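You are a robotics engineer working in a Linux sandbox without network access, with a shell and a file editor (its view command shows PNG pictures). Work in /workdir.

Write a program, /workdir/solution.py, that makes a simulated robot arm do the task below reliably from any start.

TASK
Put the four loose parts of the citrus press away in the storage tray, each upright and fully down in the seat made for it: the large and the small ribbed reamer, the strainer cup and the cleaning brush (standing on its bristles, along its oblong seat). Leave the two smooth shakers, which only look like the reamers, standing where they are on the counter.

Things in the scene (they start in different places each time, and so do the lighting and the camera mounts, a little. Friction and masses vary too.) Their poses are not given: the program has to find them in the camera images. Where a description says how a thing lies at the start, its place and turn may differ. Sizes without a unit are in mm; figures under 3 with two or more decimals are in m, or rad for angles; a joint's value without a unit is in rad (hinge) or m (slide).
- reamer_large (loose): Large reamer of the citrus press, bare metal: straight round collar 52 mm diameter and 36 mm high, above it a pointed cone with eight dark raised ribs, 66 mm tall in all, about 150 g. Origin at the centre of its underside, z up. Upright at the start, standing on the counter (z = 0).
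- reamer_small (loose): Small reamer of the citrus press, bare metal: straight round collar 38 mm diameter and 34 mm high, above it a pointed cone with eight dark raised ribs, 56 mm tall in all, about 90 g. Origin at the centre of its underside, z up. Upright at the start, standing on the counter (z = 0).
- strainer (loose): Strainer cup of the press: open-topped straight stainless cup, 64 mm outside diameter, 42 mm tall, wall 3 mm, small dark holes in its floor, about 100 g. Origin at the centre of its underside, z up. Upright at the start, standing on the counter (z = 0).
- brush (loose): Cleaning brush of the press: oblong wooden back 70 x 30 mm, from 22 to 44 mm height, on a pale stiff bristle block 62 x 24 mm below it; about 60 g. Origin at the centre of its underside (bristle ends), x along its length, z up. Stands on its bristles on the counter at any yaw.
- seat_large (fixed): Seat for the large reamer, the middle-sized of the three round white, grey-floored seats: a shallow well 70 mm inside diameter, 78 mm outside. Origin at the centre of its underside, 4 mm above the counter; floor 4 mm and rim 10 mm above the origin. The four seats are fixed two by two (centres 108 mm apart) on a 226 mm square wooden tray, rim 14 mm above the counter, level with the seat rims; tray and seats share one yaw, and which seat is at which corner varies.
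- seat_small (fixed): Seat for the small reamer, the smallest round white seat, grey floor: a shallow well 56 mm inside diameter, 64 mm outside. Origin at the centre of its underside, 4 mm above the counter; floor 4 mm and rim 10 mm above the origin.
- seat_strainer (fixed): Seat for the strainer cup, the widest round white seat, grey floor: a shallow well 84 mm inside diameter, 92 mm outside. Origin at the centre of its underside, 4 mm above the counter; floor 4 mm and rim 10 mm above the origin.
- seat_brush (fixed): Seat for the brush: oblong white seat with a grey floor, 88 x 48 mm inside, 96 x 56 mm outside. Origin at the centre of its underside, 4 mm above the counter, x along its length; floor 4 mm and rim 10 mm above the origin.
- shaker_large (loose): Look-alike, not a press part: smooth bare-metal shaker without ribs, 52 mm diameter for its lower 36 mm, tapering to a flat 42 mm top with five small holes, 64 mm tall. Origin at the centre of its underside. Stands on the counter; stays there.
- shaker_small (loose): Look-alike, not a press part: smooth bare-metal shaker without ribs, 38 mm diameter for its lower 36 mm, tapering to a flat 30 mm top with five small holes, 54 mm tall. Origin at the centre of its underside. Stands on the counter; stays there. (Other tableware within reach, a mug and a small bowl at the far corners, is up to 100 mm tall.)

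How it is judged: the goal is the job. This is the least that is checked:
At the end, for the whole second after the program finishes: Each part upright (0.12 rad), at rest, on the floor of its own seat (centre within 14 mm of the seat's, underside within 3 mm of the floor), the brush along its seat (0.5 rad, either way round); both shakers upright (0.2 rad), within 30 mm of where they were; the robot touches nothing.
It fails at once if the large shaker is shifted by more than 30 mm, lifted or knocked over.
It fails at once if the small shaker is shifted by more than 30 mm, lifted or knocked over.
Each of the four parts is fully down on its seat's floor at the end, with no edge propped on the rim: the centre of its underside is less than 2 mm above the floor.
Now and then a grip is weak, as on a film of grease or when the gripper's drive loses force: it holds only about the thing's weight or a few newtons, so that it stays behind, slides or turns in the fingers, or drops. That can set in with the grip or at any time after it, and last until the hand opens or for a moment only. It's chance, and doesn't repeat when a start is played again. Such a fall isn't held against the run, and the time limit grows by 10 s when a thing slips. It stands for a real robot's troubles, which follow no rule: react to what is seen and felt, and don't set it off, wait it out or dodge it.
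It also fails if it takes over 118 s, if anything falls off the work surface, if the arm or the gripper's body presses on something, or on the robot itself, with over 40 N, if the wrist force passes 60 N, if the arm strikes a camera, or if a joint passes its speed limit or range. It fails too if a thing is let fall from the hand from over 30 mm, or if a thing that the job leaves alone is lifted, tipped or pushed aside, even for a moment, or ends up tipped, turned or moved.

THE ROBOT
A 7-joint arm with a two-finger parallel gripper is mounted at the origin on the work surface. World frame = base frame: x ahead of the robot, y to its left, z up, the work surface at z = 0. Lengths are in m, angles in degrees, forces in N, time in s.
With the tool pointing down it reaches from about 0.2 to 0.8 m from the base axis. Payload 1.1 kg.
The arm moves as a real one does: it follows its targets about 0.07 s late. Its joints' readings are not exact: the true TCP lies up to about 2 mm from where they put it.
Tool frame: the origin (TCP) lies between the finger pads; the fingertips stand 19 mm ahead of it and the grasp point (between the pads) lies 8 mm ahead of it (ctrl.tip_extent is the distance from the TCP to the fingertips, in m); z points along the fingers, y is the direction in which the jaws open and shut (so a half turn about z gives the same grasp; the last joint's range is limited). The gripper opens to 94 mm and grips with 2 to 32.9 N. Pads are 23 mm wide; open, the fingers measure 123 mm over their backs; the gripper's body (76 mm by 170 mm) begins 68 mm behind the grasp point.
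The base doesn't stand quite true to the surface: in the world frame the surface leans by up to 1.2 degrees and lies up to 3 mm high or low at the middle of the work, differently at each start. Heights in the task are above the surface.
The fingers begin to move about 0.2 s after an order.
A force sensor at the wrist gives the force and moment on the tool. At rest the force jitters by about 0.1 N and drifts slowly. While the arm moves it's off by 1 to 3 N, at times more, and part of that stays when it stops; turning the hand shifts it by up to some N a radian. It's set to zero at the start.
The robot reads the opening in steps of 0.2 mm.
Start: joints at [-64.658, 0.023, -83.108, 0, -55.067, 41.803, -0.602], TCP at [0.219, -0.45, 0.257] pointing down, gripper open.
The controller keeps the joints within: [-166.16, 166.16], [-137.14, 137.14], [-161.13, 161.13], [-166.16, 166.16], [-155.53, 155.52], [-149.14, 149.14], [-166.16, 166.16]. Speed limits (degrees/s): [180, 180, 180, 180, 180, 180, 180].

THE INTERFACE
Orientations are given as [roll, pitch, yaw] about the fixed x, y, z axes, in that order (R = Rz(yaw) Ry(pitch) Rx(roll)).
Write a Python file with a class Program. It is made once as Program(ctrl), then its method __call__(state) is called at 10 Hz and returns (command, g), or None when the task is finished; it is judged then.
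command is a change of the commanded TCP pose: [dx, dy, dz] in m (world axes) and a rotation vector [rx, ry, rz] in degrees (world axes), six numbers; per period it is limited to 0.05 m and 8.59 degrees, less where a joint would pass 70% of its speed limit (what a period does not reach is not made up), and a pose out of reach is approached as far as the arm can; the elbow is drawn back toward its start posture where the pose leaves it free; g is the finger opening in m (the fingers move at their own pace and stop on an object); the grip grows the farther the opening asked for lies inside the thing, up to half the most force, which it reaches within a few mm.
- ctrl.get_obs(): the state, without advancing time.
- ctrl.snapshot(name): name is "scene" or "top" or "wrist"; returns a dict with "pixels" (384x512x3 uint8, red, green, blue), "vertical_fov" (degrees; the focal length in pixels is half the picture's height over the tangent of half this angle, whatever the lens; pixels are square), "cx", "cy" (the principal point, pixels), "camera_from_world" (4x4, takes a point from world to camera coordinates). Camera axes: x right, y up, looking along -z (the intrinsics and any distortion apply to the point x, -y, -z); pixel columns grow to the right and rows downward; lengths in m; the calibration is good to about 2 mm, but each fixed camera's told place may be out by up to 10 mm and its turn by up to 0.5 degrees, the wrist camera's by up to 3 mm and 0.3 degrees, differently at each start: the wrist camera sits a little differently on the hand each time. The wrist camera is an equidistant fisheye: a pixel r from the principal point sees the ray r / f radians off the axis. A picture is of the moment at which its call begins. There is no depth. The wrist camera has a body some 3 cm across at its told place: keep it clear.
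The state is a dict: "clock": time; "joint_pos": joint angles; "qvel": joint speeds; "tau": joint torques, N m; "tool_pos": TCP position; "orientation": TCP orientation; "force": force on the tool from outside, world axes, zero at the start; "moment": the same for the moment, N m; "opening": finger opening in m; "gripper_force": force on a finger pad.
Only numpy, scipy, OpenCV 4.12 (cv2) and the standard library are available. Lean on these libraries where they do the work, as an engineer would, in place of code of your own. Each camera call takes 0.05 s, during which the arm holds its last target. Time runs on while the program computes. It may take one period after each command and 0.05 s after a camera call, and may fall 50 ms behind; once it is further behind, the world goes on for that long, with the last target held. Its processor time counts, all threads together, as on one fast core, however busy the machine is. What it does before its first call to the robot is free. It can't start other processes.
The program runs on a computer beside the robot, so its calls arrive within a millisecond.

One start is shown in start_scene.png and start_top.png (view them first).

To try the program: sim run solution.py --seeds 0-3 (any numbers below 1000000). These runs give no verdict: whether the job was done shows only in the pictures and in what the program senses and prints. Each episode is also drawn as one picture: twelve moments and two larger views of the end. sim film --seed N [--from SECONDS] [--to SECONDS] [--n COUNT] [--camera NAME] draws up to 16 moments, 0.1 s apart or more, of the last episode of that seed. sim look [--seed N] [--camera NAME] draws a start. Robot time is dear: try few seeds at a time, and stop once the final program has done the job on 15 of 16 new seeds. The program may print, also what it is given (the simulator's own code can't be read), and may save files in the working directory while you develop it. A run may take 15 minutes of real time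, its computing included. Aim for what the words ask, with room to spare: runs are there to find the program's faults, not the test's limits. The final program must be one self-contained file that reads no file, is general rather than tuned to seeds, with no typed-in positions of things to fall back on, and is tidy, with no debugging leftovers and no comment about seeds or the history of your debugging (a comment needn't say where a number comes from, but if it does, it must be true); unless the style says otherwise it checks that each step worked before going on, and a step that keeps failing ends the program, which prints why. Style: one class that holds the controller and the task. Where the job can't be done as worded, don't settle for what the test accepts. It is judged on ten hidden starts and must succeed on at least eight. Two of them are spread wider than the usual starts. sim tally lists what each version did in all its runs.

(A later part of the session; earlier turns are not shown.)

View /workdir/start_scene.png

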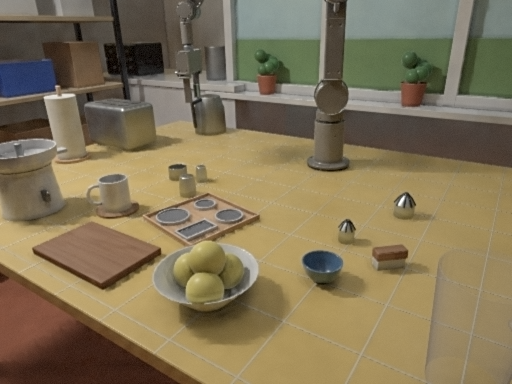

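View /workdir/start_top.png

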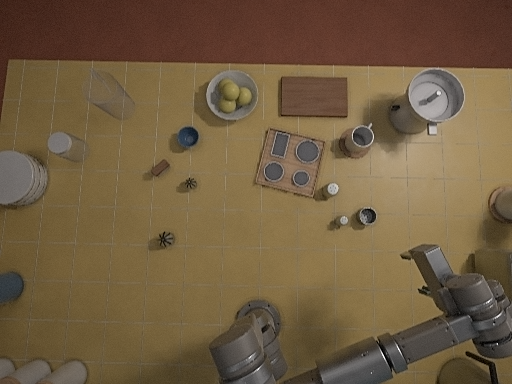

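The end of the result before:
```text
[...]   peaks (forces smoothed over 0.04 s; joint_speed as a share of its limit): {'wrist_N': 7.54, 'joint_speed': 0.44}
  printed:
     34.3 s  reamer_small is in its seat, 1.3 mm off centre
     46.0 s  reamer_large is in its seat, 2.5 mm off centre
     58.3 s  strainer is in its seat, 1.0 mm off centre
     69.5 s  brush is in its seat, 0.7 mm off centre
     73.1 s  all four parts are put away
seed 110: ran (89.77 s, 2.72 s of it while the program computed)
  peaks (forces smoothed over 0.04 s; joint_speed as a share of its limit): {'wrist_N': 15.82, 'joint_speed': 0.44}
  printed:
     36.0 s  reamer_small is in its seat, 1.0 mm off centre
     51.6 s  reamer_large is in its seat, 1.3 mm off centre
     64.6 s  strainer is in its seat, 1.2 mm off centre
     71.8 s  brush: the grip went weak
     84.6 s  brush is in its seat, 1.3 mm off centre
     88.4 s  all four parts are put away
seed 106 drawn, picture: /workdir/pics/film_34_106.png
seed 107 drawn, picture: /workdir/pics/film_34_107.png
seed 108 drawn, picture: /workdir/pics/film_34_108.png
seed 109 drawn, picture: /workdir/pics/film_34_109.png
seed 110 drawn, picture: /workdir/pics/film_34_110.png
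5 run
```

```bash
cd /workdir; sim run solution.py --seeds 111-115 | grep -v drawn; python3 - <<'E'
import cv2,glob,numpy as np
F=[cv2.imread(glob.glob(f'pics/film_*_{s}.png')[0]) for s in range(100,116)]
W=[cv2.resize(f[675:975,100:500],(400,300)) for f in F]
cv2.imwrite('m.png',np.vstack([np.hstack(W[i:i+4]) for i in range(0,16,4)]))
W=[np.vstack([f[60:190,0:300],f[510:640,900:1200]]) for f in F]
cv2.imwrite('m2.png',cv2.resize(np.vstack([np.hstack(W[i:i+4]) for i in range(0,16,4)]),None,fx=1.3,fy=1.3,interpolation=cv2.INTER_CUBIC))
E
sim tally
```

View /workdir/m.png

View /workdir/m2.png

```bash
cd /workdir; cat solution.py
```

```text
seed 111: ran (84.61 s, 2.76 s of it while the program computed)
  peaks (forces smoothed over 0.04 s; joint_speed as a share of its limit): {'wrist_N': 10.82, 'joint_speed': 0.44}
  printed:
     34.3 s  reamer_small is in its seat, 1.3 mm off centre
     48.0 s  strainer is in its seat, 1.5 mm off centre
     55.2 s  reamer_large: it slipped from the fingers
     67.5 s  reamer_large is in its seat, 0.9 mm off centre
     79.4 s  brush is in its seat, 0.5 mm off centre
     83.3 s  all four parts are put away
seed 112: ran (76.96 s, 2.86 s of it while the program computed)
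  peaks (forces smoothed over 0.04 s; joint_speed as a share of its limit): {'wrist_N': 11.56, 'joint_speed': 0.44}
  printed:
     34.4 s  reamer_large is in its seat, 1.3 mm off centre
     47.4 s  brush is in its seat, 1.7 mm off centre
     61.8 s  reamer_small is in its seat, 1.3 mm off centre
     72.4 s  strainer is in its seat, 0.5 mm off centre
     75.6 s  all four parts are put away
seed 113: ran (88.53 s, 2.88 s of it while the program computed)
  peaks (forces smoothed over 0.04 s; joint_speed as a share of its limit): {'wrist_N': 8.43, 'joint_speed': 0.44}
  printed:
     26.3 s  strainer: the grip went weak
     40.5 s  strainer is in its seat, 0.6 mm off centre
     54.7 s  reamer_small is in its seat, 1.3 mm off centre
     70.2 s  brush is in its seat, 1.3 mm off centre
     83.5 s  reamer_large is in its seat, 2.8 mm off centre
     87.1 s  all four parts are put away
seed 114: ran (77.53 s, 2.83 s of it while the program computed)
  peaks (forces smoothed over 0.04 s; joint_speed as a share of its limit): {'wrist_N': 8.66, 'joint_speed': 0.44}
  printed:
     33.8 s  brush is in its seat, 2.9 mm off centre
     47.6 s  reamer_large is in its seat, 0.6 mm off centre
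     60.0 s  reamer_small is in its seat, 0.9 mm off centre
     71.0 s  strainer is in its seat, 2.5 mm off centre
     76.2 s  all four parts are put away
seed 115: ran (90.91 s, 2.86 s of it while the program computed)
  peaks (forces smoothed over 0.04 s; joint_speed as a share of its limit): {'wrist_N': 8.02, 'joint_speed': 0.44}
  printed:
     38.2 s  strainer is in its seat, 1.0 mm off centre
     53.1 s  reamer_small is in its seat, 1.6 mm off centre
     64.9 s  reamer_large is in its seat, 2.5 mm off centre
     74.5 s  brush: the grip went weak
     86.5 s  brush is in its seat, 1.6 mm off centre
     89.6 s  all four parts are put away
5 run
version 1, probe.py: 1 runs, on seeds 1; peak wrist force 0 N, highest fall 0 mm, largest shift of a thing to be left alone 0 mm
version 2, probe.py: 3 runs, on seeds 1,4,6; peak wrist force 1 N, highest fall 0 mm, largest shift of a thing to be left alone 0 mm
version 3, dev.py: 2 runs, on seeds 1,4; peak wrist force 8 N, highest fall 0 mm, largest shift of a thing to be left alone 0 mm
version 4, dev.py: 4 runs, on seeds 1-4; peak wrist force 11 N, highest fall 0 mm, largest shift of a thing to be left alone 0 mm
version 5, dev.py: 6 runs, on seeds 5-10; peak wrist force 12 N, highest fall 0 mm, largest shift of a thing to be left alone 0 mm
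version 6, dev.py: 1 runs, on seeds 7; peak wrist force 10 N, highest fall 0 mm, largest shift of a thing to be left alone 0 mm
version 7, devinj.py: 3 runs, on seeds 11-13; peak wrist force 23 N, highest fall 92 mm, largest shift of a thing to be left alone 0 mm
version 8, devinj.py: 3 runs, on seeds 11-13; peak wrist force 26 N, highest fall 10 mm, largest shift of a thing to be left alone 0 mm
version 9, solution.py as it stands: 16 runs, on seeds 100-115; peak wrist force 16 N, highest fall 0 mm, largest shift of a thing to be left alone 0 mm
```

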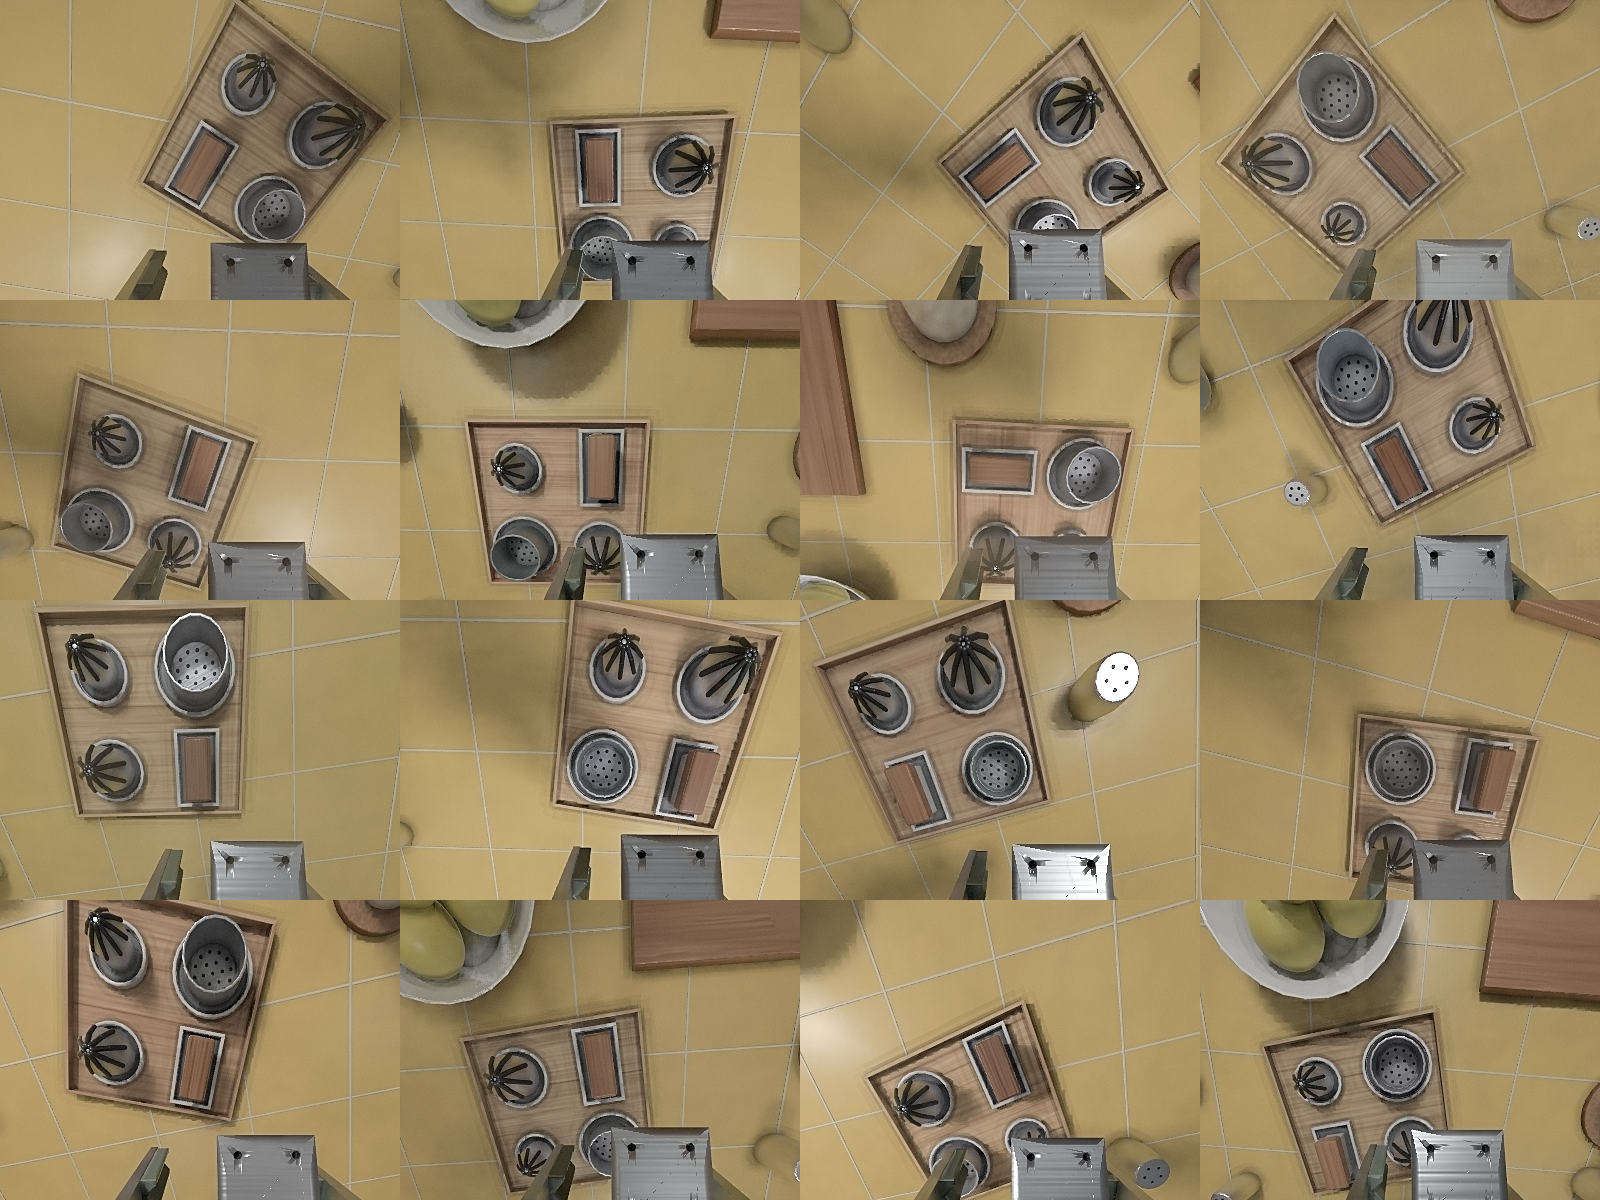

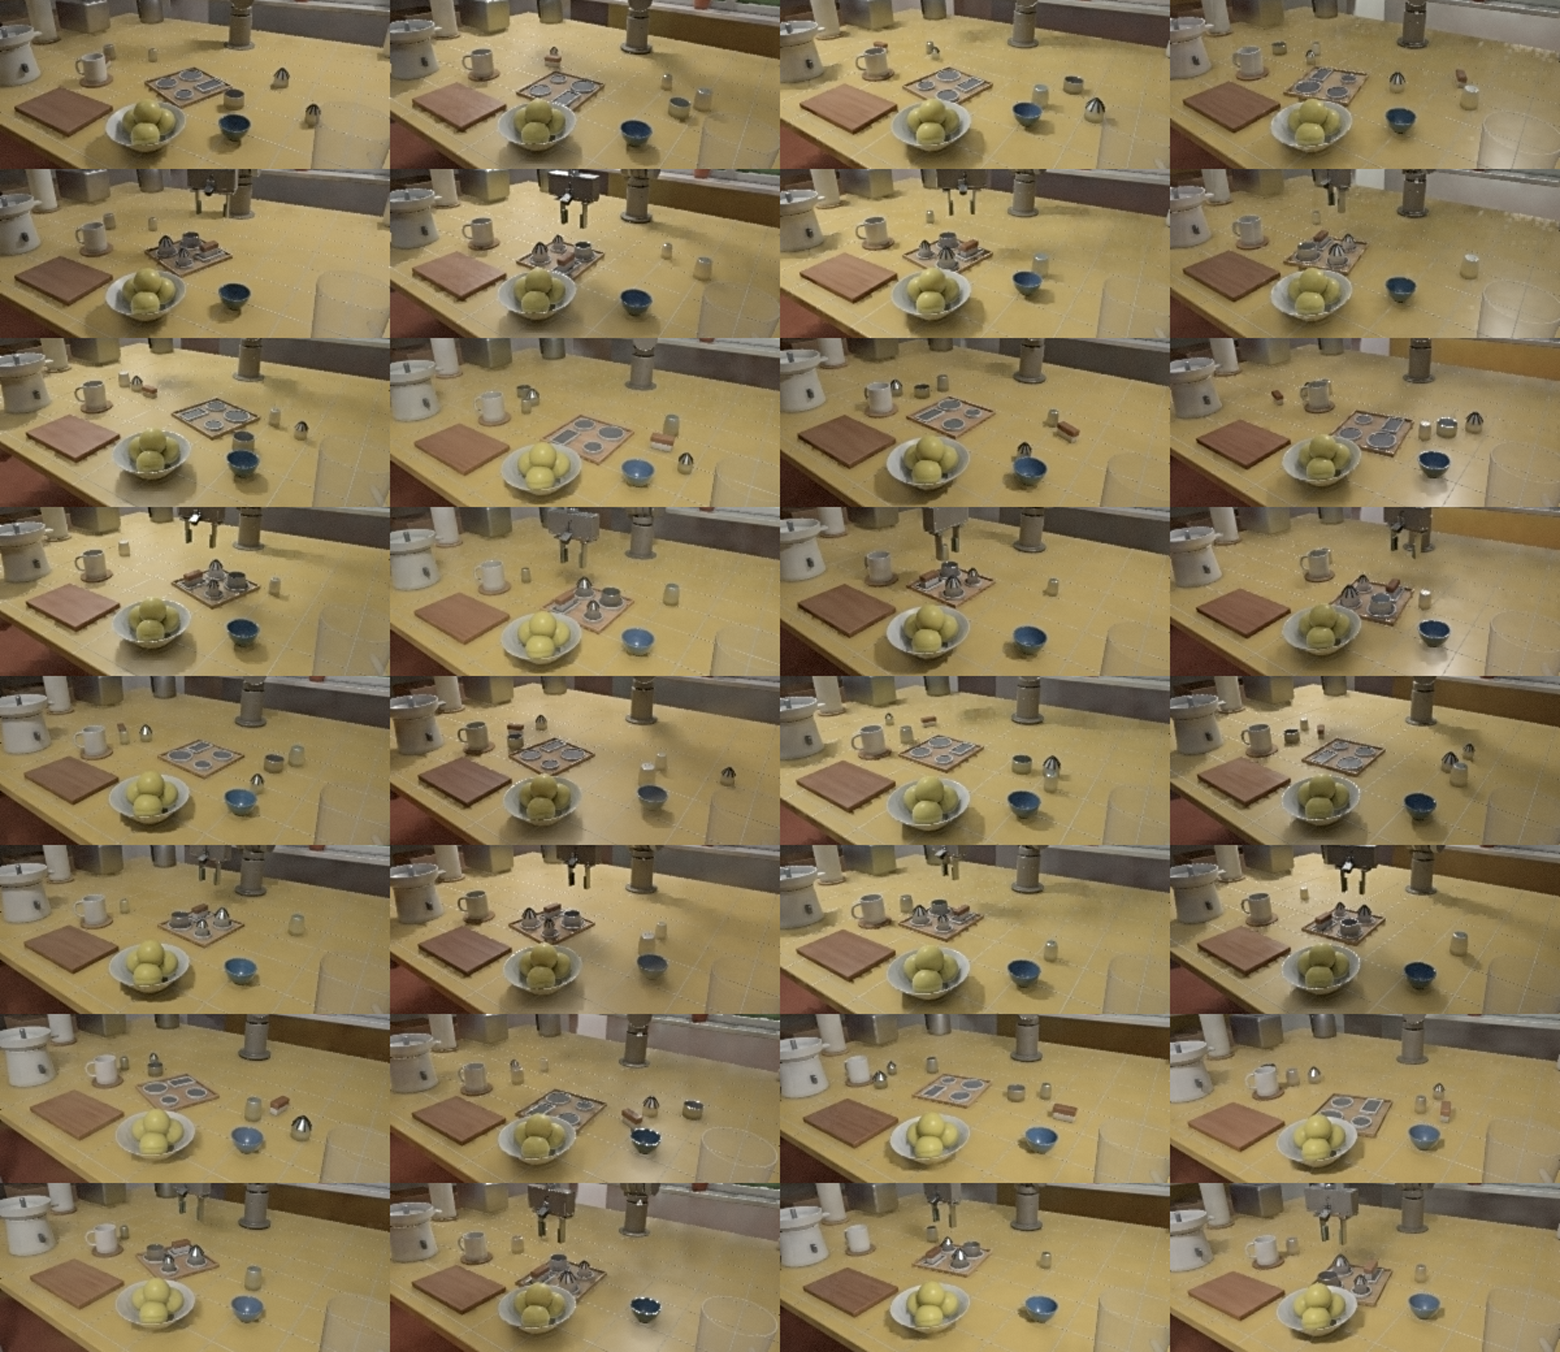

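```text
"""Put the four loose parts of the citrus press into their seats in the tray.

The top camera says roughly where things are. The wrist camera then identifies and
measures each of them; one least-squares fit of all its sightings also gives the lean of
the counter and the camera's true place on the hand. Each part is carried low, around
whatever stands in the way, set down by feel and checked by sight.

Lengths are in m and angles in rad. "Twist" is the hand's yaw counted from the one that
puts the wrist camera straight outward from the base.
"""
from types import SimpleNamespace as Record

import cv2
import numpy as np
from scipy.optimize import least_squares, linear_sum_assignment
from scipy.spatial import cKDTree
from scipy.spatial.transform import Rotation

# radius: footprint; width: between the jaws; tips: fingertip height over the underside.
PARTS = {
    "reamer_large": Record(seat="seat_large", radius=0.029, width=0.052, tips=0.017),
    "reamer_small": Record(seat="seat_small", radius=0.021, width=0.038, tips=0.016),
    "strainer": Record(seat="seat_strainer", radius=0.032, width=0.064, tips=0.020),
    "brush": Record(seat="seat_brush", radius=0.038, width=0.030, tips=0.027),
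}
SHAKERS = {"shaker_large": 0.026, "shaker_small": 0.019}
LOOSE = [*PARTS, *SHAKERS]
SEATS = [part.seat for part in PARTS.values()]
CORNERS = 0.054 * np.array([[1, 1], [-1, 1], [-1, -1], [1, -1]])
TRAY_HALF, SEAT_FLOOR, SEAT_RIM = 0.113, 0.008, 0.014
BRUSH_BACK, BRISTLES, BRUSH_WELL = np.array([[0.035, 0.015], [0.031, 0.012], [0.044, 0.024]])

MAX_OPENING, FINGER_THICKNESS, FINGER_HALF_WIDTH = 0.094, 0.015, 0.012
JAW_SLACK = 0.012       # between each open finger and the part
# The gripper's body and the bracket on it: centre and half size.
BODY_BOXES = [((0.0, 0.0), (0.038, 0.085)), ((-0.046, 0.0), (0.016, 0.025))]
HAND_ROW = 195          # the hand hides the wrist picture below this row
MAX_TWIST = np.radians(140)

PERIOD = 0.1
TRAVEL_Z, TRAY_VIEW_Z = 0.15, 0.29      # TCP heights
CARRY_LOW, CARRY_HIGH = 0.030, 0.115    # heights of a carried part's underside
BUMP_FORCE, TOUCH_FORCE, WEAK_GRIP = 8.0, 3.5, 8.0     # N
# Least correlation at which a mark counts as seen, by cue.
MIN_SCORE = {"dark": 0.55, "white": 0.5, "red": 0.7, "grey": 0.75}
MAX_TRIES = 5
LAST_CHECK_TIME = 112.0     # s; later than this there is no time for a last look


class Program:
    def __init__(self, ctrl):
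        self.ctrl = ctrl
        self.marks = self.make_marks()
        self.state = None
        self.grip = MAX_OPENING         # the opening being asked for
        self.grasp = None
        self.plane = np.zeros(3)        # counter: height in the middle, slope in x and y
        self.lens_shift = np.zeros(2)   # true less told place of the wrist camera, tool axes
        self.lens = None                # told place of the wrist camera, tool axes
        self.poses = {}                 # name -> (x, y, yaw)
        self.seat_corners = {}          # seat -> its place on the tray
        self.sightings = []
        self.low_clutter = self.tall_clutter = None
        self.steps = self.run()

    def __call__(self, state):
        self.state = state
        try:
            return next(self.steps, None)
        except RuntimeError as error:
            print(f"Stopped: {error}")
            return None

    def say(self, text):
        print(f"{self.state['clock']:5.1f} s  {text}")

    # ---------------------------------------------------------------- geometry

    @staticmethod
    def turn(points, angle):
        c, s = np.cos(angle), np.sin(angle)
        return np.asarray(points) @ np.array([[c, s], [-s, c]])

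    @staticmethod
    def wrap(angle, period=2 * np.pi):
        return (angle + period / 2) % period - period / 2

    @staticmethod
    def box_distance(points, half):
        """Signed distance from a box about the origin."""
        gap = np.abs(points) - half
        return np.linalg.norm(np.maximum(gap, 0), axis=-1) + np.minimum(gap.max(axis=-1), 0)

    @staticmethod
    def grid(half, step):
        """Cell centres of a map about the origin; rows run along x, columns along y."""
        counts = np.ceil(np.broadcast_to(half, 2) / step).astype(int)
        axes = [step * np.arange(-n, n + 1) for n in counts]
        return np.stack(np.meshgrid(*axes, indexing="ij"), axis=-1)

    @staticmethod
    def outward_yaw(xy):
        """The hand's yaw at zero twist."""
        return np.arctan2(xy[..., 1], xy[..., 0]) + np.pi

    def counter(self, xy, plane=None):
        height, slope_x, slope_y = self.plane if plane is None else plane
        return height + slope_x * (xy[..., 0] - 0.45) + slope_y * xy[..., 1]

    def tray_distance(self, xy):
        tray = self.poses["tray"]
        return self.box_distance(self.turn(xy - tray[:2], -tray[2]), TRAY_HALF)

    def rest_height(self, xy):
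        """Height over the counter of the underside of a part that stands at xy."""
        return SEAT_FLOOR if self.tray_distance(xy) < 0 else 0.0

    # ------------------------------------------------------------------ vision

    def make_marks(self):
        """What each thing shows from above: a figure, as a signed distance, that stands out in one cue.

        Bare metal sides mirror the counter, so the marks are ribs, holes, tops and rims.
        """
        def norm(p):
            return np.linalg.norm(p, axis=-1)

        def spokes(count):
            angles = 2 * np.pi * np.arange(count) / count
            return np.column_stack([np.cos(angles), np.sin(angles)])

        def discs(centres, radius):
            return lambda p: cKDTree(centres).query(p)[0] - radius

        def ribs(length, half_width):
            return discs(np.vstack([r * spokes(8) for r in np.linspace(0.003, length, 25)]), half_width)

        def mark(cue, figure, size, margin, height, yaws=(0,), slope=0.0):
            return Record(cue=cue, figure=figure, size=size, margin=margin, height=height,
                          yaws=np.radians(yaws), slope=slope, templates={}, within=np.inf)

        def rim(radius):
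            return mark("white", lambda p: abs(norm(p) - radius) - 0.002, radius + 0.002, 0.005, SEAT_RIM)

        middle = np.zeros((1, 2))
        holes = np.vstack([middle, 0.011 * spokes(6), 0.0215 * spokes(12)])
        marks = {
            "reamer_large": mark("dark", ribs(0.0265, 0.0025), 0.029, 0.008, 0.049, range(0, 45, 5), 1.15),
            "reamer_small": mark("dark", ribs(0.019, 0.002), 0.021, 0.008, 0.044, range(0, 45, 5), 1.15),
            "strainer": mark("dark", discs(holes, 0.0019), 0.024, 0.003, 0.003, range(0, 60, 4)),
            "strainer_mouth": mark("grey", discs(middle, 0.032), 0.032, 0.010, 0.042),
            "brush": mark("red", lambda p: self.box_distance(p, BRUSH_BACK), 0.038, 0.008, 0.044,
                          range(0, 180, 5)),
            "shaker_large": mark("grey", discs(middle, 0.021), 0.021, 0.010, 0.064),
            "shaker_small": mark("grey", discs(middle, 0.015), 0.015, 0.010, 0.054),
            "tray": mark("grey", discs(CORNERS, 0.036), 0.113, 0.022, SEAT_RIM, range(0, 90, 6)),
            "seat_large": rim(0.037),
            "seat_small": rim(0.030),
            "seat_strainer": rim(0.044),
            "seat_brush": mark("white", lambda p: abs(self.box_distance(p, BRUSH_WELL + 0.002)) - 0.002,
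                               0.056, 0.005, SEAT_RIM, range(0, 180, 3)),
        }
        # The ribs' tips tell the reamers apart, but only their cones look alike on any ground.
        for name in ("reamer_large", "reamer_small"):
            marks[name + "_cone"] = Record(**{**vars(marks[name]), "templates": {},
                                              "within": PARTS[name].width / 2 - 0.002})
        for name, item in marks.items():
            for step in (0.002,) if name == "tray" else (0.001, 0.002):
                item.templates[step] = [self.make_template(item, yaw, step) for yaw in item.yaws]
        return marks

    def make_template(self, mark, yaw, step):
        """Zero-mean, unit-variance correlation kernel and the window it is taken over."""
        cells = self.grid(mark.size + mark.margin, step)
        distance = mark.figure(self.turn(cells, -yaw))
        window = (distance < mark.margin) & (np.linalg.norm(cells, axis=-1) < mark.within)
        window = window / window.sum()
        figure = np.clip(0.5 - distance / (2 * step), 0, 1)
        figure -= np.sum(window * figure)
        figure /= np.sqrt(np.sum(window * figure ** 2))
        return np.float32(window * figure), np.float32(window)

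    def photograph(self, camera):
        shot = self.ctrl.snapshot(camera)
        view = Record(fisheye=camera == "wrist", centre=np.array([shot["cx"], shot["cy"]]),
                      focal=len(shot["pixels"]) / 2 / np.tan(np.radians(shot["vertical_fov"]) / 2),
                      logs=np.log(np.float32(shot["pixels"]) + 8))
        pose = np.linalg.inv(shot["camera_from_world"])
        view.axes, view.told_place = pose[:3, :3], pose[:3, 3]
        view.place = view.told_place.copy()
        if view.fisheye:
            hand = self.hand_rotation()
            view.logs = view.logs[:HAND_ROW]
            view.hand_axes = hand.as_matrix()[:, :2]
            view.place += view.hand_axes @ self.lens_shift
            self.lens = hand.inv().apply(view.told_place - self.state["tool_pos"])
        # The counter's colour: the median of the yellowish pixels.
        red, green, blue = view.logs[::3, ::3].reshape(-1, 3).T
        yellow = green - blue > 1.5 * abs(red - green) + 0.05
        view.counter_colour = np.median(np.column_stack([red, green, blue])[yellow], axis=0)
        return view

    def cue_map(self, view, cue, xy, height, step):
        """Resample a picture onto points over the counter and bring out one cue."""
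        points = np.dstack([xy, self.counter(xy) + height])
        rays = (points - view.place) @ view.axes * [1, -1, -1]
        spread = np.maximum(np.hypot(rays[..., 0], rays[..., 1]), 1e-9)
        scale = np.arctan2(spread, rays[..., 2]) / spread if view.fisheye else 1 / rays[..., 2]
        pixels = np.float32(view.centre + view.focal * scale[..., None] * rays[..., :2])
        logs = cv2.remap(view.logs, pixels, None, cv2.INTER_LINEAR, borderMode=cv2.BORDER_CONSTANT,
                         borderValue=view.counter_colour.tolist())
        red, green, blue = cv2.split(logs)
        red0, green0, blue0 = view.counter_colour
        patch = np.ones((2 * round(0.010 / step) + 1,) * 2, np.uint8)
        if cue == "dark":
            return np.minimum(cv2.morphologyEx(green, cv2.MORPH_BLACKHAT, patch), 0.9)
        if cue == "white":
            return cv2.morphologyEx(blue, cv2.MORPH_TOPHAT, patch)
        if cue == "grey":
            return np.clip(1 - abs(red - blue) / (red0 - blue0), 0, 1)
        if cue == "red":
            return np.clip(3 * (red - green - (green - blue) * (red0 - green0) / (green0 - blue0)), 0, 1)
        # "unlike" the counter; the top-hat takes out broad patches of glare.
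        unlike = cv2.blur(np.hypot(red - green - red0 + green0, green - blue - green0 + blue0), (3, 3))
        return cv2.morphologyEx(unlike, cv2.MORPH_TOPHAT, np.ones((round(0.14 / step) + 1,) * 2))

    @staticmethod
    def correlate(cue, templates):
        """Best normalised correlation per cell, and its template; faint figures score low."""
        scores = []
        for kernel, window in templates:
            mean, square = (cv2.matchTemplate(m, window, cv2.TM_CCORR) for m in (cue, cue * cue))
            deviation = np.sqrt(np.maximum(square - mean ** 2, 0) + 0.05 ** 2)
            scores.append(cv2.matchTemplate(cue, kernel, cv2.TM_CCORR) / deviation)
        border = len(kernel) // 2
        return np.pad(np.max(scores, axis=0), border), np.pad(np.argmax(scores, axis=0), border)

    @staticmethod
    def best_cell(score, xy, allowed, avoid):
        for spot in avoid:
            allowed = allowed & (np.linalg.norm(xy - spot, axis=-1) > 0.035)
        return np.unravel_index(np.argmax(np.where(allowed, score, -1)), score.shape)

    def match(self, view, name, guess, reach, step, base=0.0, slope=0.0, avoid=()):
        """Best place for a mark within reach of a guess, to a fraction of a map cell."""
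        mark = self.marks[name]
        offsets = self.grid(reach + mark.size + mark.margin, step)
        radius = np.linalg.norm(offsets, axis=-1)
        height = base + mark.height + slope * (0.55 * mark.size - np.minimum(radius, mark.size))
        cue = self.cue_map(view, mark.cue, guess + offsets, height, step)
        score, which = self.correlate(cue, mark.templates[step])
        i, j = self.best_cell(score, guess + offsets, radius <= reach, avoid)
        lines = np.array([score[i - 1:i + 2, j], score[i, j - 1:j + 2]])
        bend = np.maximum(2 * lines[:, 1] - lines[:, 0] - lines[:, 2], 1e-6)
        fraction = np.clip((lines[:, 2] - lines[:, 0]) / (2 * bend), -0.5, 0.5)
        return Record(name=name, view=view, xy=guess + offsets[i, j] + step * fraction,
                      yaw=mark.yaws[which[i, j]], score=score[i, j], height=base + mark.height,
                      good=score[i, j] > MIN_SCORE[mark.cue])

    def locate(self, view, name, guess, reach, base=0.0, avoid=()):
        """Coarse search on a flat map, then a fine one that follows the mark's relief."""
        rough = self.match(view, name, guess, reach, 0.002, base, avoid=avoid)
        found = self.match(view, name, rough.xy, 0.005, 0.001, base, self.marks[name].slope)
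        found.ray = np.append(found.xy, self.counter(found.xy) + found.height) - view.place
        return found

    def work_map(self):
        """A map of the counter, and which of its cells are within reach."""
        xy = self.grid((0.36, 0.68), 0.002) + [0.45, 0.0]
        distance = np.linalg.norm(xy, axis=-1)
        return xy, (distance > 0.22) & (distance < 0.79) & (xy[..., 0] > 0.15) & (xy[..., 0] < 0.72)

    def candidate(self, view, name, avoid=()):
        """The likeliest place of a thing in a top picture, away from the spots to avoid."""
        mark = self.marks["strainer_mouth" if name == "strainer" else name]
        xy, allowed = self.work_map()
        if name != "tray":
            allowed &= self.tray_distance(xy) > 0.01
        score, which = self.correlate(self.cue_map(view, mark.cue, xy, mark.height, 0.002),
                                      mark.templates[0.002])
        cell = self.best_cell(score, xy, allowed, avoid)
        return Record(xy=xy[cell], yaw=mark.yaws[which[cell]])

    def adjust(self):
        """Fit all places, the counter's plane and the lens shift to all wrist sightings."""
        names = [name for name in LOOSE if name in self.poses]

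        def unpack(values):
            places = dict(zip(names, values[8:].reshape(-1, 2)))
            for seat, corner in self.seat_corners.items():
                places[seat] = values[5:7] + self.turn(corner, values[7])
            return places
< truncated lines 293-401 >
...axis=-1) - 0.5).max(axis=1) - 0.24, 0)
        cost = times[:, -1] + 200 * (np.maximum(0.02 - gaps.min(axis=1), 0) + overreach) - 30 * gaps.mean(axis=1)
        best = np.argmin(cost)
        return curves[best], gaps[best].min()

    # ------------------------------------------------------------------ motion

    def hand_rotation(self):
        return Rotation.from_euler("xyz", self.state["orientation"], degrees=True)

    def hand_twist(self):
        return self.wrap(np.radians(self.state["orientation"][2]) - self.outward_yaw(self.state["tool_pos"]))

    def wait(self, periods):
        for _ in range(periods):
            yield np.zeros(6), self.grip

    def follow(self, points, twist, speed, stop=lambda: None, settle=2):
        """Move smoothly through points, pointing down, until stop() gives a reason; returns that."""
        points = np.vstack([self.state["tool_pos"], points])
        steps = np.linalg.norm(np.diff(points, axis=0), axis=1)
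        times = np.append(0, np.cumsum(steps / speed + 1e-9))
        first_twist = self.hand_twist()
        share = np.linspace(0, 1, 41)

        def sample(share):
            places = np.column_stack([np.interp(share * times[-1], times, axis) for axis in points.T])
            return places, np.unwrap(self.outward_yaw(places)) + first_twist + share * (twist - first_twist)

        turning = max(40 * abs(np.diff(sample(share)[1])).max(), abs(twist - first_twist))
        duration = 1.5 * max(times[-1], turning / np.radians(80), 0.25)
        t = np.linspace(0, 1, int(np.ceil(duration / PERIOD)) + 1)
        places, yaws = sample(t * t * (3 - 2 * t))
        rotation = self.hand_rotation()
        for shift, yaw in zip(np.diff(places, axis=0), yaws[1:]):
            if reason := stop():
                yield from self.wait(2)
                return reason
            target = Rotation.from_euler("xyz", [np.pi, 0, yaw])
            yield np.append(shift, (target * rotation.inv()).as_rotvec(degrees=True)), self.grip
            rotation = target
        yield from self.wait(settle)
        return stop()

    def rise(self):
        """Straight up to the height at which the fingers clear everything."""
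        if self.state["tool_pos"][2] < TRAVEL_Z - 0.01:
            yield from self.follow([[*self.state["tool_pos"][:2], TRAVEL_Z]], self.hand_twist(), 0.15, settle=1)

    def travel(self, xy, twist, z=TRAVEL_Z):
        """Swing about the base to a place above everything, and check the arrival."""
        yield from self.rise()
        goal = np.append(xy, z)
        for _ in range(3):
            ends = np.array([self.state["tool_pos"], goal])
            distance, angle, height = np.linspace(*[[np.hypot(x, y), np.arctan2(y, x), up] for x, y, up in ends], 30).T
            points = np.column_stack([distance * np.cos(angle), distance * np.sin(angle), height])
            yield from self.follow(points, twist, 0.5, settle=3)
            if np.linalg.norm(self.state["tool_pos"] - goal) < 0.005:
                return
        raise RuntimeError(f"the arm does not reach {np.round(goal, 3)}")

    def look(self, xy, twist=0.0, z=TRAVEL_Z, aside=0.0):
        """A wrist picture from straight above xy, or from a little aside of that."""
        if np.linalg.norm(xy) < 0.32:       # keeps the hand from folding in on the base
            twist = np.radians(110)
        offset = self.lens[:2] * [1, -1] + [0, aside]
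        place = xy
        for _ in range(6):
            place = xy - self.turn(offset, self.outward_yaw(place) + twist)
        yield from self.travel(place, twist, z)
        return self.photograph("wrist")

    def set_grip(self, opening):
        """Order an opening and wait until the fingers have stopped."""
        self.grip = opening
        yield from self.wait(4)
        for _ in range(15):
            before = self.state["opening"]
            yield from self.wait(1)
            if abs(self.state["opening"] - before) < 0.0005:
                return

    def bump_guard(self):
        """A stop condition for follow(): the wrist force has changed from what it is now."""
        start = self.state["force"].copy()
        return lambda: "the hand met something" if np.linalg.norm(self.state["force"] - start) > BUMP_FORCE else None

    # ------------------------------------------------------------------ survey

    def find_seats(self, view, tray):
        """Which seat is at which corner of a roughly known tray, with their sightings."""
        corners = tray[:2] + self.turn(CORNERS, tray[2])
        scores = [[self.match(view, seat, corner, 0.035, 0.002) for corner in corners] for seat in SEATS]
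        _, order = linear_sum_assignment([[seen.score for seen in row] for row in scores], maximize=True)
        seen = [self.locate(view, seat, row[k].xy, 0.004) for seat, row, k in zip(SEATS, scores, order)]
        return dict(zip(SEATS, CORNERS[order])), seen

    def survey_tray(self, top):
        """Measure the seats from two twists, which also shows up the lens shift."""
        tried = []
        for _ in range(3):
            spot = self.candidate(top, "tray", tried)
            tried.append(spot.xy)
            self.poses["tray"] = np.append(spot.xy, spot.yaw)
            view = yield from self.look(spot.xy, np.radians(50), TRAY_VIEW_Z)
            self.seat_corners, seen = self.find_seats(view, self.poses["tray"])
            if all(seat.good for seat in seen):
                break
        else:
            raise RuntimeError("the tray with its four seats was not found")
        centre = np.mean([seat.xy for seat in seen], axis=0)
        view = yield from self.look(centre, np.radians(-40), TRAY_VIEW_Z)
        again = [self.locate(view, seat.name, seat.xy, 0.015) for seat in seen]
        self.sightings += [seat for seat in seen + again if seat.good]
        self.poses.update({seat.name: np.append(seat.xy, seat.yaw) for seat in seen})
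        self.adjust()
        top.place[:2] += self.poses["tray"][:2] - spot.xy

    def identify(self, spot):
        """Look at a spot from two sides and note which of the loose things stands there."""
        aside = 0.03 * np.sign(self.wrap(self.outward_yaw(spot) - self.outward_yaw(self.state["tool_pos"])))
        view = yield from self.look(spot, aside=aside)
        seen = max((self.locate(view, name, spot, 0.025) for name in LOOSE), key=lambda item: item.score)
        if not seen.good or seen.name in self.poses:
            return
        view = yield from self.look(seen.xy, aside=0.0 if seen.name == "brush" else -aside)
        again = self.locate(view, seen.name, seen.xy, 0.01)
        if again.good:
            self.poses[seen.name] = np.append(again.xy, again.yaw)
            self.sightings += [again] if seen.name == "brush" else [seen, again]

    def survey(self):
        """Find and measure the tray, the parts, the shakers and the other tableware."""
        tops = [self.photograph("top")]
        self.photograph("wrist")            # tells where the lens is on the hand
        yield from self.survey_tray(tops[0])
        correction = tops[0].place - tops[0].told_place
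        visited = []
        for _ in range(4):
            missing = [name for name in LOOSE if name not in self.poses]
            spots = []
            for name in missing:
                spots.append(self.candidate(tops[-1], name, visited + spots).xy)
            for spot in sorted(spots, key=self.outward_yaw):
                yield from self.identify(spot)
            visited += spots
            tops.append(self.photograph("top"))
            tops[-1].place += correction
            if all(name in self.poses for name in LOOSE):
                break
        else:
            raise RuntimeError(f"not found: {', '.join(name for name in LOOSE if name not in self.poses)}")
        self.adjust()
        self.map_clutter(tops)

    # -------------------------------------------------------------------- task

    def tcp_over(self, name, xy, underside):
        """TCP positions that put a held part's underside at a height over the counter."""
        z = self.counter(xy) + underside + PARTS[name].tips + self.ctrl.tip_extent
        return np.column_stack([np.atleast_2d(xy), np.atleast_1d(z)])

    def holding(self):
        return -0.004 < self.state["opening"] - self.grasp.width < 0.008

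    def pick(self, name, slack, across):
        """Take hold of a part; returns what went wrong, if anything."""
        xy = self.poses[name][:2]
        self.grasp = self.best_grasp(name, self.poses[name], slack=slack, across=across)
        twist, self.grip = self.grasp.twist, self.grasp.opening
        yield from self.travel(xy, twist)
        around = self.tcp_over(name, xy, self.rest_height(xy))
        if fault := (yield from self.follow(around, twist, 0.15, self.bump_guard())):
            return fault
        yield from self.set_grip(self.grasp.width - 0.010)
        if not self.holding():
            return f"the fingers closed to {1000 * self.state['opening']:.0f} mm"
        return None

    def carry(self, name):
        """Bring the held part over its seat; returns what went wrong, if anything."""
        start, seat = self.state["tool_pos"][:2].copy(), self.poses[PARTS[name].seat]
        twist = self.best_grasp(name, seat, self.hand_twist(), self.grasp.width).twist
        route, gap = self.carry_route(name, seat[:2], twist)
        height = CARRY_LOW if gap > 0.009 else CARRY_HIGH

        def grip_fault():
            if not self.holding():
                return "it slipped from the fingers"
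            over_counter = self.tray_distance(self.state["tool_pos"][:2]) > self.radius(name) + 0.04
            if self.state["gripper_force"] < WEAK_GRIP and over_counter and height == CARRY_LOW:
                return "the grip went weak"
            return None

        fault = yield from self.follow(self.tcp_over(name, start, height), self.hand_twist(), 0.08, grip_fault)
        bump = self.bump_guard()
        if not fault:
            fault = yield from self.follow(self.tcp_over(name, route, height), twist, self.carry_speeds(route),
                                           lambda: grip_fault() or bump())
        if not fault and height > CARRY_LOW:
            fault = yield from self.follow(self.tcp_over(name, seat[:2], CARRY_LOW), twist, 0.1,
                                           lambda: grip_fault() or bump())
        return fault

    def set_down(self, name, xy):
        """Lower the held part until it is felt to stand; True if it does so at the height expected."""
        resting = self.tcp_over(name, xy, self.rest_height(xy))[0]
        start = self.state["force"][2]
        yield np.append(resting[:2] - self.state["tool_pos"][:2], np.zeros(4)), self.grip
        while True:
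            gap = self.state["tool_pos"][2] - resting[2]
            if self.state["force"][2] - start > TOUCH_FORCE:
                return gap < 0.005 and self.holding()
            if gap < -0.012 or (self.state["gripper_force"] < 0.2 and not self.holding()):
                return False
            yield np.array([0, 0, -0.003 if gap > 0.012 else -0.0012, 0, 0, 0]), self.grip

    def refind(self, name, xy):
        """Measure again a part that was last known to be at xy."""
        mark = name + "_cone" if name + "_cone" in self.marks else name
        others = [self.poses[other][:2] for other in LOOSE if other != name]
        for reach in (0.02, 0.07, 0.15):
            view = yield from self.look(xy, np.clip(self.hand_twist(), -1.5, 1.5))
            seen = self.locate(view, mark, xy, reach, self.rest_height(xy), others)
            if seen.good and np.linalg.norm(seen.xy - xy) > 0.015:
                view = yield from self.look(seen.xy)
                seen = self.locate(view, mark, seen.xy, 0.015, self.rest_height(seen.xy))
            if seen.good:
                self.poses[name] = np.append(seen.xy, seen.yaw)
                return
        raise RuntimeError(f"{name} is not to be seen standing upright")

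    def seated(self, name):
        """Whether the part's whole foot is inside its seat, with a margin for error."""
        pose, seat = self.poses[name], self.poses[PARTS[name].seat]
        if name != "brush":
            return np.linalg.norm(pose[:2] - seat[:2]) < 0.006
        corners = pose[:2] + self.turn(np.sign(CORNERS) * BRISTLES, pose[2])
        return self.box_distance(self.turn(corners - seat[:2], -seat[2]), BRUSH_WELL).max() < -0.004

    def put_away(self, name):
        """Seat one part.

        From above, a part that leans on a rim can look seated. So one that may have sat
        askew in the hand is taken again with the jaws across, which centres it both ways.
        """
        seat, across = self.poses[PARTS[name].seat][:2], None
        for _ in range(MAX_TRIES):
            on_counter = self.tray_distance(self.poses[name][:2]) > self.radius(name)
            fault = yield from self.pick(name, JAW_SLACK if on_counter else 0.02, across)
            sure = False
            if not fault:
                fault = yield from self.carry(name)
                level = yield from self.set_down(name, self.state["tool_pos"][:2] if fault else seat)
                sure = level and (on_counter or across is not None)
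            place, yaw = self.state["tool_pos"][:2].copy(), np.radians(self.state["orientation"][2])
            yield from self.set_grip(self.grasp.opening)
            yield from self.refind(name, place)
            if not fault and not self.seated(name):
                fault = "it does not stand in its seat"
            if sure and not fault:
                offset = np.linalg.norm(self.poses[name][:2] - seat)
                self.say(f"{name} is in its seat, {1000 * offset:.1f} mm off centre")
                return
            self.say(f"{name}: {fault or 'it may lean on the rim'}")
            across = None if fault else yaw
        raise RuntimeError(f"{name} is not in its seat after {MAX_TRIES} tries")

    def urgency(self, name):
        """Parts with room for the hand go first, and of those the one with the longest way."""
        room = self.best_grasp(name, self.poses[name]).room
        return min(room, 0.012), np.linalg.norm(self.poses[name][:2] - self.poses[PARTS[name].seat][:2])

    def run(self):
        yield from self.survey()
        last = None
        for _ in range(MAX_TRIES):
            while waiting := [name for name in PARTS if not self.seated(name)]:
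                last = max(waiting, key=self.urgency)
                yield from self.put_away(last)
            for name in PARTS:      # none may have been disturbed by a later one
                if name != last and self.state["clock"] < LAST_CHECK_TIME:
                    yield from self.refind(name, self.poses[name][:2])
            if all(self.seated(name) for name in PARTS):
                self.say("all four parts are put away")
                return
        raise RuntimeError("the parts do not stay in their seats")
```

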